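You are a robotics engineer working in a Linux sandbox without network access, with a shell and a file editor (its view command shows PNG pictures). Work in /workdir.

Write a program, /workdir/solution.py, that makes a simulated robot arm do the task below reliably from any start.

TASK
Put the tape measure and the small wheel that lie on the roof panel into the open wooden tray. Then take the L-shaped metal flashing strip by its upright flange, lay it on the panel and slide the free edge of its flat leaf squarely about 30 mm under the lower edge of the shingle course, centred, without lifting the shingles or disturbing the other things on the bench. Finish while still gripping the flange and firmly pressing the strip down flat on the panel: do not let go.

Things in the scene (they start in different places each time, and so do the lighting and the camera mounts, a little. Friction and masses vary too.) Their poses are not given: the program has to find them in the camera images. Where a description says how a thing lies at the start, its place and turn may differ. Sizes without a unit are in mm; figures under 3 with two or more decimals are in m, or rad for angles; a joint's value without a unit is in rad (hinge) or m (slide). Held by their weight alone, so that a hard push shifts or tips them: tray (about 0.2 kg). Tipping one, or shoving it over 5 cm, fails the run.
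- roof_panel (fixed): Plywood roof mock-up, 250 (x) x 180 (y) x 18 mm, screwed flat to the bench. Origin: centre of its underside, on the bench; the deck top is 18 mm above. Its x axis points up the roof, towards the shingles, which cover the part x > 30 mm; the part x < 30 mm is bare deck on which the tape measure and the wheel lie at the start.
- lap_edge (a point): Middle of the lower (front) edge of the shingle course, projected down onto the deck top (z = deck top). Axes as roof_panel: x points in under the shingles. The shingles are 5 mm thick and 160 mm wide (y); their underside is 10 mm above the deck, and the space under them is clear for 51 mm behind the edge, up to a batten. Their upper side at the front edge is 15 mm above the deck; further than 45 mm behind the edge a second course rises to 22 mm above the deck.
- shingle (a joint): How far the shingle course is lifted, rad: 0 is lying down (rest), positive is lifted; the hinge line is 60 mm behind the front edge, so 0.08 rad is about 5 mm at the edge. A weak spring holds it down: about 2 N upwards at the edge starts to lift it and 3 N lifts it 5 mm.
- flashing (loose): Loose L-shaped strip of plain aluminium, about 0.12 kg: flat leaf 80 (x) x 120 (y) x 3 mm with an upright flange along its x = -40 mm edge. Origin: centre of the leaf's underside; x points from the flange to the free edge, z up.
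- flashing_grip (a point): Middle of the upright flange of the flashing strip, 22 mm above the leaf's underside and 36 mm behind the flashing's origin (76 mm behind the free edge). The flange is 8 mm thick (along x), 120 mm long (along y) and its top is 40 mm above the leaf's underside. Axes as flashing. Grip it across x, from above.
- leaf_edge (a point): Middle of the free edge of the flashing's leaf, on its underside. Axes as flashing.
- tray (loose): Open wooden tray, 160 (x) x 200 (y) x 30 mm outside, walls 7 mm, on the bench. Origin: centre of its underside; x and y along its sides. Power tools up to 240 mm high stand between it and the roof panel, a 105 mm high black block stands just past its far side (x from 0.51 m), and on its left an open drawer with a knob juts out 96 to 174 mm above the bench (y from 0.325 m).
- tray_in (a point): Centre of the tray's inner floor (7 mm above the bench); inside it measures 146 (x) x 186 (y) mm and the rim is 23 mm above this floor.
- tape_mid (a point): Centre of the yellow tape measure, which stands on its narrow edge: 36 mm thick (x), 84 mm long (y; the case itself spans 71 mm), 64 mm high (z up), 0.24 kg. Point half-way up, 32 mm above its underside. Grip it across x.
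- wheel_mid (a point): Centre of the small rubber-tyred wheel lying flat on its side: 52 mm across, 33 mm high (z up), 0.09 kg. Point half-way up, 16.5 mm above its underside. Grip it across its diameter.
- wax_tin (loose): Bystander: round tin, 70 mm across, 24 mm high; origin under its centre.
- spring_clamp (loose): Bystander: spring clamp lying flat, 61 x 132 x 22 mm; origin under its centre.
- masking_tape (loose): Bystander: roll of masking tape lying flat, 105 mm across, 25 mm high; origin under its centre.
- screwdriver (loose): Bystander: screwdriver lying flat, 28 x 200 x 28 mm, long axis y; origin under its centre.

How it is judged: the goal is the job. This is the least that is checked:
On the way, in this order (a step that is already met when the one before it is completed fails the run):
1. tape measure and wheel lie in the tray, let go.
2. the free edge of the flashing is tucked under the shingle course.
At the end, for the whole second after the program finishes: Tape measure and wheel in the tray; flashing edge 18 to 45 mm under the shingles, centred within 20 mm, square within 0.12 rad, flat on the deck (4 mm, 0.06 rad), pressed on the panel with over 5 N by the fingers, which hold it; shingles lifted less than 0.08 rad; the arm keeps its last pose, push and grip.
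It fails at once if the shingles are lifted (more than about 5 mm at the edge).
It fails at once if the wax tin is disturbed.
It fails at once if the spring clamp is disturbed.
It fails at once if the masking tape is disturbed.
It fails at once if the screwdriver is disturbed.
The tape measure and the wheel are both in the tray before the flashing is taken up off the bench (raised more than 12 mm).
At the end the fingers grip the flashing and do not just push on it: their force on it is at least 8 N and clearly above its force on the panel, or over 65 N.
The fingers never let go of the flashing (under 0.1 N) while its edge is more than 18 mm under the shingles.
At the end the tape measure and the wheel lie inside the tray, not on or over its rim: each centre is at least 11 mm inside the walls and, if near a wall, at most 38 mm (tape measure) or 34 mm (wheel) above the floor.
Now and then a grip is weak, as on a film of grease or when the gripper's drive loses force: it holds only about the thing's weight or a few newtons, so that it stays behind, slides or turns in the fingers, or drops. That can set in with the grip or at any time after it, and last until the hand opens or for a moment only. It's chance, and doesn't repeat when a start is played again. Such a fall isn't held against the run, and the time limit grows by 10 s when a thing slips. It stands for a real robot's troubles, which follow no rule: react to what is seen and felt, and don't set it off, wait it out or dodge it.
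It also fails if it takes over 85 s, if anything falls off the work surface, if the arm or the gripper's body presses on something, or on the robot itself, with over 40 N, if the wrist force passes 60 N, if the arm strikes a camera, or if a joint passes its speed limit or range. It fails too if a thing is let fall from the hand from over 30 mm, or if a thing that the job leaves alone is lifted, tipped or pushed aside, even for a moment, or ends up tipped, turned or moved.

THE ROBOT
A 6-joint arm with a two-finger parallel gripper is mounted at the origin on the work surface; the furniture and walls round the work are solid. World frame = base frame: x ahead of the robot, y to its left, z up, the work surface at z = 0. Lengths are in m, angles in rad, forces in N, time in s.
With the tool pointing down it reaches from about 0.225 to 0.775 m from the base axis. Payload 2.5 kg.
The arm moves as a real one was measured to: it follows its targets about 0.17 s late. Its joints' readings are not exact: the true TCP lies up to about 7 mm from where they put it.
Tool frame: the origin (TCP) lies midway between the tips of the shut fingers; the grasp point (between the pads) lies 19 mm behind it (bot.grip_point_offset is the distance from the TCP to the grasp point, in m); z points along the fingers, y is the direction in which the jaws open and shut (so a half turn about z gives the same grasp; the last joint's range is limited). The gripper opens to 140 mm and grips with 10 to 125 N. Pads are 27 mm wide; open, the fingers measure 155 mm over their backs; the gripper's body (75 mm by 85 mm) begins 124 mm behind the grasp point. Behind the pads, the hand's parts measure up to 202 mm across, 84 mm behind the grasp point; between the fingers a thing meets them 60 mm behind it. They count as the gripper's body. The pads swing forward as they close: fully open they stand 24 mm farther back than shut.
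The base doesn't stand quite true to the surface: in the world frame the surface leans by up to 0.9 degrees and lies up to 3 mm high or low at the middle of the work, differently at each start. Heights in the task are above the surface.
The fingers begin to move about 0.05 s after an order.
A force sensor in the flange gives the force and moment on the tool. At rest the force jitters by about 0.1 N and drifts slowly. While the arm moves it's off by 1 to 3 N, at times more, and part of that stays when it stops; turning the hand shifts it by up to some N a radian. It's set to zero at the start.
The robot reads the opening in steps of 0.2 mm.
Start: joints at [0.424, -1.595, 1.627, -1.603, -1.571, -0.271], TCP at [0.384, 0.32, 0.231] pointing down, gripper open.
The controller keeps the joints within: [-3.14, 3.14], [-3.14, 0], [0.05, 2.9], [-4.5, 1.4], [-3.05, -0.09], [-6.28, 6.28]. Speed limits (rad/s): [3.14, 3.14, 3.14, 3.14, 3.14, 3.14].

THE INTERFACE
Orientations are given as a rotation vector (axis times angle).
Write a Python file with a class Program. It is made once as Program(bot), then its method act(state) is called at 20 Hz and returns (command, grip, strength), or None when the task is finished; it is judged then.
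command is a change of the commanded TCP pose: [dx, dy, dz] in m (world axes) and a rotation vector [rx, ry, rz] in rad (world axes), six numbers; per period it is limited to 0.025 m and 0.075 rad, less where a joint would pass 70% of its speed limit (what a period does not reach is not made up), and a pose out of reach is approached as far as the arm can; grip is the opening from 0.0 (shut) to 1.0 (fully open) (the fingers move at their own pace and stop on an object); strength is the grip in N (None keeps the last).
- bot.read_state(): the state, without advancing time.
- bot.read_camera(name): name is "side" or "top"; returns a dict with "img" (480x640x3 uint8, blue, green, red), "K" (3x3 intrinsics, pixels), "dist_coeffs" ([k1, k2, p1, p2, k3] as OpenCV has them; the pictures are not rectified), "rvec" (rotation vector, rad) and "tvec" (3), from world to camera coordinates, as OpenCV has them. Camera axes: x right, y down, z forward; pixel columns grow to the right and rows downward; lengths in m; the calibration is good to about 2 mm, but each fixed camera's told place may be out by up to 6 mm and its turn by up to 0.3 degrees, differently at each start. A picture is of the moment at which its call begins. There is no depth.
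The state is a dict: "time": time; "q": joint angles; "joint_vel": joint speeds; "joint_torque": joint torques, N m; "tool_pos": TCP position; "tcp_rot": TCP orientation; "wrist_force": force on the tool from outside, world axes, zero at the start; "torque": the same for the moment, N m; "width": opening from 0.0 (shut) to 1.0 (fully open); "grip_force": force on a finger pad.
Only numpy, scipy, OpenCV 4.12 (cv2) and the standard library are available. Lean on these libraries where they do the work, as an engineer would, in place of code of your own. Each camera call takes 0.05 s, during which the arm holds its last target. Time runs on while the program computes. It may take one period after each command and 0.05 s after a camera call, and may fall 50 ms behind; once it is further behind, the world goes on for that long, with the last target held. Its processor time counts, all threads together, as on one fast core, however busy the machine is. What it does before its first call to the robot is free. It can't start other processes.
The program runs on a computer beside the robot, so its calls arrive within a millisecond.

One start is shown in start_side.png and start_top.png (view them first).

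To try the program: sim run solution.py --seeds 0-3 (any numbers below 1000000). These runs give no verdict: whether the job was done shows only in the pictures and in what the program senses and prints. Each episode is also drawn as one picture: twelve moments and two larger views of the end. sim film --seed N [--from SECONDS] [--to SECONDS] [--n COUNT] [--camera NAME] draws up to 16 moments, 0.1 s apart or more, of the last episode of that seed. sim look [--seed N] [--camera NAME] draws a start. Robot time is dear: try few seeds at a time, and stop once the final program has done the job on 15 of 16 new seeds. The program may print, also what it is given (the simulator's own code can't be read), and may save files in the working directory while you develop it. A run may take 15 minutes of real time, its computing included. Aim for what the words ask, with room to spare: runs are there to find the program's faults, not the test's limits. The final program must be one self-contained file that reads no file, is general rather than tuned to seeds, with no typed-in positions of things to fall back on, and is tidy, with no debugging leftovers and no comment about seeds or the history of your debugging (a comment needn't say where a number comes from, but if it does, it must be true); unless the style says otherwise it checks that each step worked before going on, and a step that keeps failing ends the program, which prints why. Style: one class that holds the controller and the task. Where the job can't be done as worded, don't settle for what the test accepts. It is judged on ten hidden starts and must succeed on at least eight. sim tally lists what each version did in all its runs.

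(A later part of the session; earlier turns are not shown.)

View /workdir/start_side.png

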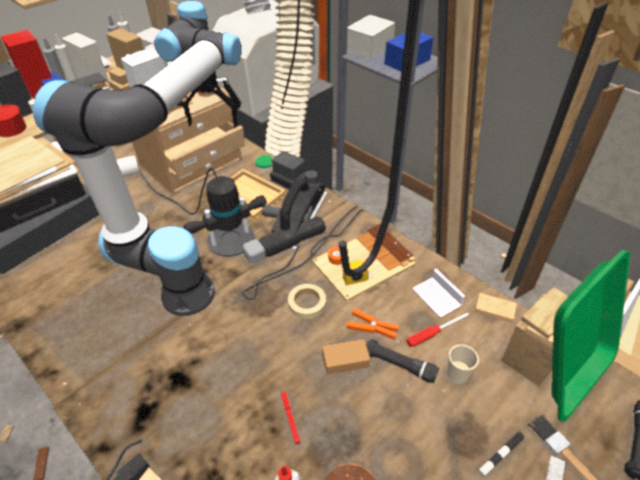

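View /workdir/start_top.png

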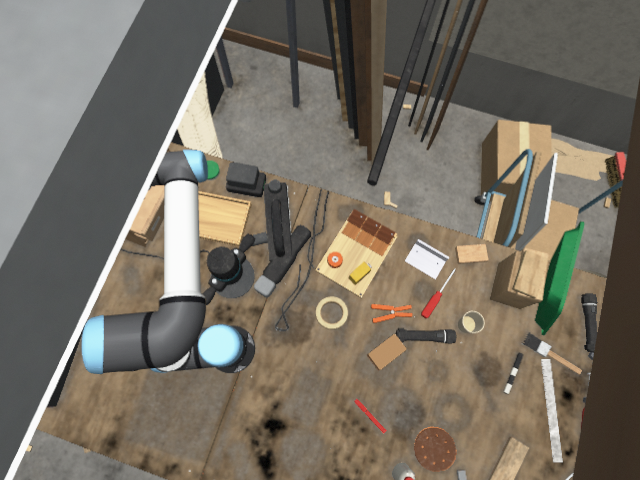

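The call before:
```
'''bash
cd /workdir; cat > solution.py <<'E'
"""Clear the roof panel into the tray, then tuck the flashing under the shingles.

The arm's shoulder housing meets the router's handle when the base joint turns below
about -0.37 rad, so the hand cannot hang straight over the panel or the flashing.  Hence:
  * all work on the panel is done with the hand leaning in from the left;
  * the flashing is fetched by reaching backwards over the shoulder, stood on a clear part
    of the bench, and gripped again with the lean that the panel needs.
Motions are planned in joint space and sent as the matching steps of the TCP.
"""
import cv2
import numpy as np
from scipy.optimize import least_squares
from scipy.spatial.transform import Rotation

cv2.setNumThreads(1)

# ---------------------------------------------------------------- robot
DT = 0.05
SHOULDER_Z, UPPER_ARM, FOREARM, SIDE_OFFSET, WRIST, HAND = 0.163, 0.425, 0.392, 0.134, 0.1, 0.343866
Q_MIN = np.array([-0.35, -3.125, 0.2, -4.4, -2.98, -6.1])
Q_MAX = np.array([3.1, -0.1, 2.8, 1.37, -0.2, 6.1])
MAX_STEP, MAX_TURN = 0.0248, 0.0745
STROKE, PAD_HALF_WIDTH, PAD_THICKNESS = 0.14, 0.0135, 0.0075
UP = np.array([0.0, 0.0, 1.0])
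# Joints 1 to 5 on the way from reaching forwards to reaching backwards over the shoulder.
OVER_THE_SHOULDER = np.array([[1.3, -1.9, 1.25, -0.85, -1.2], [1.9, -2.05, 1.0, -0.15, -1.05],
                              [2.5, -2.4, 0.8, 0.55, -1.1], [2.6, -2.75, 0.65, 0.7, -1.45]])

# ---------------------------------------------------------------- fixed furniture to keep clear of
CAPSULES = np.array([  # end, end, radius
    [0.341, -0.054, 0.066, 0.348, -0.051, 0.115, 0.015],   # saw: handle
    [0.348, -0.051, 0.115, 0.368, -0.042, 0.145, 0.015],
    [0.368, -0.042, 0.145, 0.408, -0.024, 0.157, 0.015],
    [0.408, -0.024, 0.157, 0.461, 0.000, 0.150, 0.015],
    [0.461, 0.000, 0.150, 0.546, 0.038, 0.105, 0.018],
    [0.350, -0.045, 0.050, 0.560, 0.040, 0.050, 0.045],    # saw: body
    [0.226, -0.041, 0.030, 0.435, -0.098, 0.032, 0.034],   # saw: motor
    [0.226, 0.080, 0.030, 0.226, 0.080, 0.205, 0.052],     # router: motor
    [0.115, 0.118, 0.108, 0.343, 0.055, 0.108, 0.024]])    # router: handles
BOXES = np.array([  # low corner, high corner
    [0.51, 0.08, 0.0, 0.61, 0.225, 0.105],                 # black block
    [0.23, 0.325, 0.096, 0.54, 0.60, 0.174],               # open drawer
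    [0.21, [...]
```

```text
1.1102230246251565e-16 [-1.66533454e-16 -2.22044605e-16  2.22044605e-16  0.00000000e+00
  0.00000000e+00 -2.22044605e-16]
[-4.44089210e-16  8.88178420e-16 -2.38697950e-15  1.77635684e-15
  0.00000000e+00 -2.22044605e-16] True
--- vision 0.43 [ 0.45 -0.25] -0.12 [ 0.44 -0.43] 3.02
   wheel [0] [ 0.39 -0.2   0.03] 0.18 q [-0.33 -1.41  2.19 -2.3  -2.22 -1.49] lean 38.0 skew 0.0 clr 0.028 0.05
      placing with lean 0.52, tilt 0.13
       place [0.41 0.17 0.03] [ 0.45 -1.41  2.11 -2.17 -2.08 -1.35] clr 0.029 path 0.028 0.051 2.3 0.24
   tape measure [0] [ 0.38 -0.29  0.05] -0.31 q [-0.35 -1.15  2.08 -2.2  -2.62 -1.23] lean 62.0 skew 12.0 clr 0.02 0.05
      placing with lean -0.39, tilt 0.23
       place [0.41 0.25 0.04] [-0.01 -1.62  2.35 -2.41 -1.19 -1.3 ] clr 0.026 path 0.016 -0.004 2.7 0.1
   strip q [ 2.5  -3.1   0.36  1.05 -1.78 -2.1 ] lean 14.0 -0.004 tuck lean 47.0 regrip [ 1.36 -1.87  2.52 -2.37 -1.77 -2.23] [ 1.93 -1.53  2.62 -2.75 -2.39 -1.68]
--- vision 0.51 [ 0.48 -0.28] -0.5 [ 0.48 -0.47] -2.35
   wheel [0] [ 0.45 -0.21  0.03] 0.26 q [-0.33 -1.33  2.07 -2.33 -2.17 -1.6 ] lean 34.0 skew 0.0 clr 0.038 0.04
      placing with lean 0.52, tilt 0.08
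       place [0.4  0.17 0.03] [ 0.46 -1.46  2.23 -2.38 -2.09 -1.65] clr 0.037 path 0.037 0.054 2.3 0.19
   tape measure [0] [ 0.4  -0.29  0.05] -0.54 q [-0.33 -1.13  2.   -2.09 -2.58 -1.17] lean 60.0 skew 0.0 clr 0.033 0.05
      placing with lean -0.39, tilt 0.13
       place [0.4  0.25 0.03] [-0.01 -1.61  2.36 -2.42 -1.19 -1.3 ] clr 0.027 path 0.02 0.003 2.7 0.14
   strip q [ 2.61 -3.09  0.38  1.08 -1.59 -2.9 ] lean 4.0 -0.001 tuck lean 45.0 regrip [ 1.23 -1.83  2.44 -2.2  -1.64 -1.91] [ 1.87 -1.45  2.33 -2.16 -2.31 -1.16]
--- vision 0.5 [ 0.49 -0.25] -0.19 [ 0.45 -0.43] 3.14
   tape measure [0] [ 0.43 -0.19  0.05] -0.11 q [-0.32 -1.44  2.24 -2.51 -2.16 -1.83] lean 35.0 skew 0.0 clr 0.027 0.01
      placing with lean 0.52, tilt 0.08
       place [0.41 0.17 0.04] [ 0.45 -1.41  2.11 -2.15 -2.08 -1.36] clr 0.029 path 0.027 0.045 2.25 0.02
   wheel [0] [ 0.41 -0.28  0.03] -1.36 q [-0.33 -1.18  2.12 -2.47 -2.51 -1.52] lean 54.0 skew 0.0 clr 0.026 0.03
      placing with lean 0.26, tilt 0.68
       place [0.41 0.25 0.03] [ 0.1  -1.59  2.25 -2.33 -1.33 -4.34] clr 0.031 path 0.027 0.024 3.9 0.21
   strip q [ 2.53 -3.1   0.37  1.03 -1.75 -2.19] lean 12.0 -0.004 tuck lean 41.0 regrip [ 1.36 -1.84  2.48 -2.31 -1.76 -2.05] [ 1.86 -1.58  2.51 -2.48 -2.29 -1.54]
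--- vision 0.55 [ 0.46 -0.26] -0.39 [ 0.44 -0.46] -3.01
   tape measure [0] [ 0.41 -0.18  0.05] -0.73 q [-0.34 -1.33  1.97 -1.96 -2.12 -1.12] lean 34.0 skew 0.0 clr 0.022 0.01
      placing with lean 0.52, tilt 0.08
       place [0.41 0.17 0.04] [ 0.45 -1.41  2.11 -2.15 -2.08 -1.36] clr 0.029 path 0.024 0.024 2.2 0.02
   wheel [0] [ 0.38 -0.27  0.03] -0.38 q [-0.33 -1.2   2.11 -2.25 -2.52 -1.3 ] lean 55.0 skew 0.0 clr 0.03 0.04
      placing with lean 0.26, tilt 0.71
       place [0.41 0.25 0.03] [ 0.09 -1.52  2.14 -2.14 -1.31  1.4 ] clr 0.029 path 0.022 0.018 3.35 0.22
   strip q [ 2.52 -3.1   0.37  1.04 -1.69 -2.33] lean 10.0 -0.003 tuck lean 41.0 regrip [ 1.32 -1.82  2.45 -2.25 -1.73 -1.91] [ 1.84 -1.53  2.4  -2.29 -2.27 -1.33]
--- vision 0.45 [ 0.44 -0.28] -0.26 [ 0.52 -0.48] -2.97
   wheel [0] [ 0.39 -0.22  0.03] 0.34 q [-0.33 -1.37  2.22 -2.4  -2.3  -1.55] lean 42.0 skew 0.0 clr 0.028 0.04
      placing with lean 0.52, tilt 0.21
       place [0.41 0.17 0.03] [ 0.45 -1.41  2.11 -2.16 -2.08 -1.36] clr 0.03 path 0.028 0.073 2.35 0.21
   tape measure NO GRASP [ 0.37 -0.31] 2.621133059320081
   strip q [ 2.68 -3.06  0.35  1.23 -1.45 -2.21] lean -8.0 0.003 tuck lean 51.0 regrip [ 1.06 -1.79  2.37 -2.04 -1.47 -2.43] [ 1.98 -1.46  2.55 -2.59 -2.46 -1.48]
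--- vision 0.46 [ 0.46 -0.26] -0.36 [ 0.5 -0.5] -2.45
   tape measure [0] [ 0.41 -0.2   0.05] -0.36 q [-0.32 -1.41  2.16 -2.29 -2.2  -1.53] lean 36.0 skew 0.0 clr 0.034 0.01
      placing with lean 0.52, tilt 0.10
       place [0.4  0.17 0.04] [ 0.45 -1.41  2.1  -2.15 -2.08 -1.36] clr 0.029 path 0.032 0.046 2.25 0.02
   wheel [0] [ 0.39 -0.29  0.03] 0.2 q [-0.35 -1.16  2.08 -2.29 -2.55 -1.33] lean 57.0 skew 0.0 clr 0.028 0.04
      placing with lean 0.26, tilt 0.73
       place [0.4  0.25 0.03] [ 0.09 -1.52  2.14 -2.14 -1.31  1.4 ] clr 0.029 path 0.022 0.018 3.4 0.25
   strip q [ 2.61 -3.07  0.36  1.18 -1.56 -2.8 ] lean -2.0 0.001 tuck lean 43.0 regrip [ 1.13 -1.84  2.43 -2.14 -1.53 -2.1 ] [ 1.87 -1.5   2.39 -2.27 -2.3  -1.29]
--- vision 0.55 [ 0.47 -0.27] -0.35 [ 0.55 -0.47] 3.13
   tape measure [0] [ 0.43 -0.21  0.05] -0.55 q [-0.33 -1.3   1.98 -2.09 -2.21 -1.3 ] lean 38.0 skew 0.0 clr 0.036 0.01
      placing with lean 0.52, tilt 0.13
       place [0.41 0.17 0.04] [ 0.45 -1.42  2.1  -2.15 -2.08 -1.36] clr 0.029 path 0.032 0.047 2.3 0.03
   wheel [0] [ 0.4  -0.3   0.03] 0.69 q [-0.35 -1.08  1.96 -2.08 -2.6  -1.14] lean 62.0 skew 0.0 clr 0.029 0.04
      placing with lean 0.26, tilt 0.81
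       place [0.41 0.25 0.03] [ 0.09 -1.52  2.14 -2.14 -1.31  1.4 ] clr 0.029 path 0.019 0.015 3.35 0.24
   strip q [ 2.76 -3.06  0.33  1.27 -1.3  -1.95] lean -16.0 0.005 tuck lean 45.0 regrip [ 0.95 -1.77  2.35 -1.95 -1.37 -2.39] [ 1.9  -1.5   2.44 -2.36 -2.34 -1.36]
--- vision 0.55 [ 0.43 -0.25] -0.19 [ 0.49 -0.47] -2.77
   tape measure [0] [ 0.38 -0.19  0.05] -0.39 q [-0.34 -1.45  2.21 -2.29 -2.2  -1.51] lean 36.0 skew 0.0 clr 0.028 0.01
      placing with lean 0.52, tilt 0.10
       place [0.41 0.17 0.04] [ 0.45 -1.41  2.1  -2.15 -2.08 -1.36] clr 0.029 path 0.028 0.051 2.25 0.02
   wheel [0] [ 0.36 -0.29  0.03] -1.38 q [-0.34 -1.06  1.92 -1.77 -2.6  -0.83] lean 66.0 skew 0.0 clr 0.027 0.06
      placing with lean 0.26, tilt 0.89
       place [0.41 0.25 0.03] [ 0.09 -1.52  2.14 -2.14 -1.31  1.4 ] clr 0.029 path 0.015 0.012 3.25 0.22
   strip q [ 2.62 -3.07  0.34  1.17 -1.56 -2.46] lean -1.0 0.0 tuck lean 46.0 regrip [ 1.15 -1.83  2.43 -2.15 -1.56 -2.34] [ 1.92 -1.53  2.56 -2.6  -2.37 -1.57]
--- vision 0.56 [ 0.46 -0.26] -0.19 [ 0.51 -0.45] -2.95
   tape measure [0] [ 0.41 -0.2   0.05] -0.18 q [-0.33 -1.44  2.27 -2.51 -2.22 -1.76] lean 38.0 skew 0.0 clr 0.026 0.01
      placing with lean 0.52, tilt 0.13
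       place [0.41 0.17 0.04] [ 0.45 -1.42  2.1  -2.15 -2.08 -1.36] clr 0.029 path 0.026 0.06 2.25 0.03
   wheel [0] [ 0.39 -0.3   0.03] 0.93 q [-0.33 -1.02  1.88 -1.8  -2.64 -0.87] lean 67.0 skew 0.0 clr 0.028 0.04
      placing with lean 0.26, tilt 0.92
       place [0.41 0.25 0.03] [ 0.09 -1.52  2.14 -2.14 -1.31  1.4 ] clr 0.029 path 0.012 0.01 3.3 0.19
   strip q [ 2.67 -3.07  0.34  1.17 -1.54 -2.24] lean -2.0 0.001 tuck lean 46.0 regrip [ 1.14 -1.83  2.42 -2.14 -1.55 -2.35] [ 1.92 -1.53  2.56 -2.6  -2.37 -1.57]
--- vision 0.55 [ 0.47 -0.25] -0.41 [ 0.51 -0.48] -2.55
   wheel [0] [ 0.43 -0.18  0.03] 1.55 q [-0.33 -1.42  2.14 -2.33 -2.09 -1.63] lean 30.0 skew 0.0 clr 0.026 0.04
      placing with lean 0.52, tilt 0.00
       place [0.4  0.17 0.02] [ 0.46 -1.46  2.24 -2.38 -2.09 -1.65] clr 0.035 path 0.026 0.022 2.25 0.14
   tape measure [0] [ 0.4  -0.27  0.05] -0.42 q [-0.33 -1.24  2.13 -2.35 -2.48 -1.43] lean 53.0 skew 0.0 clr 0.041 0.05
      placing with lean -0.65, tilt 0.00
       place [0.41 0.25 0.02] [-0.21 -1.52  2.35 -2.24 -0.93 -1.83] clr 0.015 path -0.006 -0.006 2.7 0.16
   strip q [ 2.64 -3.06  0.35  1.2  -1.54 -2.67] lean -4.0 0.001 tuck lean 39.0 regrip [ 1.1  -1.84  2.43 -2.12 -1.51 -2.04] [ 1.81 -1.52  2.36 -2.21 -2.23 -1.27]
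--- vision 0.36 [ 0.47 -0.27] -0.26 [ 0.45 -0.49] -2.69
   tape measure [0] [ 0.41 -0.21  0.05] -0.5 q [-0.32 -1.34  2.06 -2.15 -2.24 -1.34] lean 39.0 skew 0.0 clr 0.039 0.01
      placing with lean 0.52, tilt 0.16
       place [0.4  0.17 0.04] [ 0.45 -1.42  2.1  -2.15 -2.08 -1.35] clr 0.029 path 0.032 0.052 2.3 0.02
   wheel [0] [ 0.4  -0.3   0.03] 0.19 q [-0.35 -1.08  1.97 -2.11 -2.61 -1.17] lean 62.0 skew 0.0 clr 0.026 0.04
      placing with lean 0.26, tilt 0.81
       place [0.4  0.25 0.03] [ 0.09 -1.52  2.14 -2.14 -1.31  1.4 ] clr 0.029 path 0.019 0.015 3.35 0.21
   strip q [ 2.55 -3.1   0.4   1.09 -1.6  -2.61] lean 3.0 -0.001 tuck lean 46.0 regrip [ 1.21 -1.84  2.45 -2.2  -1.61 -2.19] [ 1.92 -1.51  2.5  -2.47 -2.37 -1.45]
--- vision 0.47 [ 0.44 -0.28] -0.22 [ 0.49 -0.51] -2.88
   wheel [0] [ 0.39 -0.23  0.03] 0.12 q [-0.33 -1.36  2.23 -2.42 -2.33 -1.55] lean 44.0 skew 0.0 clr 0.026 0.03
      placing with lean 0.52, tilt 0.24
       place [0.4  0.17 0.03] [ 0.45 -1.41  2.11 -2.16 -2.08 -1.36] clr 0.031 path 0.026 0.074 2.35 0.18
   tape measure NO GRASP [ 0.37 -0.31] 2.7441855109649347
   strip q [ 2.61 -3.05  0.33  1.24 -1.49 -2.38] lean -7.0 0.002 tuck lean 52.0 regrip [ 1.09 -1.79  2.38 -2.06 -1.5  -2.49] [ 1.99 -1.44  2.62 -2.76 -2.48 -1.6 ]
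--- vision 0.48 [ 0.45 -0.26] -0.18 [ 0.43 -0.47] -3.14
   tape measure [0] [ 0.4  -0.21  0.05] -0.4 q [-0.33 -1.39  2.16 -2.28 -2.25 -1.48] lean 39.0 skew 0.0 clr 0.037 0.01
      placing with lean 0.52, tilt 0.16
       place [0.4  0.17 0.04] [ 0.45 -1.42  2.1  -2.15 -2.08 -1.35] clr 0.029 path 0.032 0.061 2.3 0.02
   wheel [0] [ 0.38 -0.29  0.03] -1.3 q [-0.35 -1.09  1.97 -1.97 -2.6  -1.03] lean 63.0 skew 0.0 clr 0.026 0.03
      placing with lean 0.26, tilt 0.84
       place [0.41 0.25 0.03] [ 0.09 -1.52  2.14 -2.14 -1.31  1.4 ] clr 0.029 path 0.015 0.012 3.3 0.18
   strip q [ 2.5  -3.1   0.38  1.07 -1.68 -2.22] lean 7.0 -0.002 tuck lean 48.0 regrip [ 1.27 -1.86  2.47 -2.27 -1.68 -2.22] [ 1.94 -1.5   2.56 -2.6  -2.41 -1.54]
--- vision 0.54 [ 0.49 -0.25] -0.4 [ 0.46 -0.48] -3.07
   wheel [0] [ 0.45 -0.18  0.03] 0.24 q [-0.33 -1.42  2.16 -2.42 -2.06 -1.81] lean 29.0 skew 0.0 clr 0.025 0.04
      placing with lean 0.52, tilt 0.03
       place [0.41 0.17 0.02] [ 0.46 -1.46  2.23 -2.38 -2.09 -1.65] clr 0.036 path 0.024 0.02 2.25 0.14
   tape measure [0] [ 0.43 -0.26  0.05] -0.7 q [-0.33 -1.1   1.8  -1.81 -2.42 -0.98] lean 54.0 skew 0.0 clr 0.044 0.03
      placing with lean -0.65, tilt 0.03
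       place [0.4  0.25 0.03] [-0.21 -1.52  2.35 -2.24 -0.93 -1.83] clr 0.015 path 0.003 -0.004 2.7 0.19
   strip q [ 2.57 -3.08  0.37  1.14 -1.57 -2.22] lean 0.0 0.0 tuck lean 37.0 regrip [ 1.17 -1.84  2.43 -2.17 -1.57 -1.98] [ 1.79 -1.55  2.36 -2.23 -2.2  -1.3 ]
--- vision 0.38 [ 0.47 -0.3 ] -0.15 [ 0.42 -0.48] 2.93
   tape measure [0] [ 0.41 -0.24  0.05] -0.22 q [-0.33 -1.34  2.24 -2.58 -2.35 -1.73] lean 45.0 skew 0.0 clr 0.034 0.01
      placing with lean 0.52, tilt 0.26
       place [0.41 0.17 0.04] [ 0.45 -1.42  2.1  -2.15 -2.08 -1.35] clr 0.03 path 0.033 0.063 2.35 0.03
   wheel NO GRASP [ 0.4  -0.34] 2.6747597991792675
Traceback (most recent call last):
  File "/workdir/t5.py", line 28, in <module>
    grip,g=P.plan_strip_grasp(strip);lean=P.plan_tuck_grip();rs=P.plan_regrip(grip,lean)
                                          ~~~~~~~~~~~~~~~~^^
  File "/workdir/solution.py", line 789, in plan_tuck_grip
    raise RuntimeError("the shingles are out of reach")
RuntimeError: the shingles are out of reach
```

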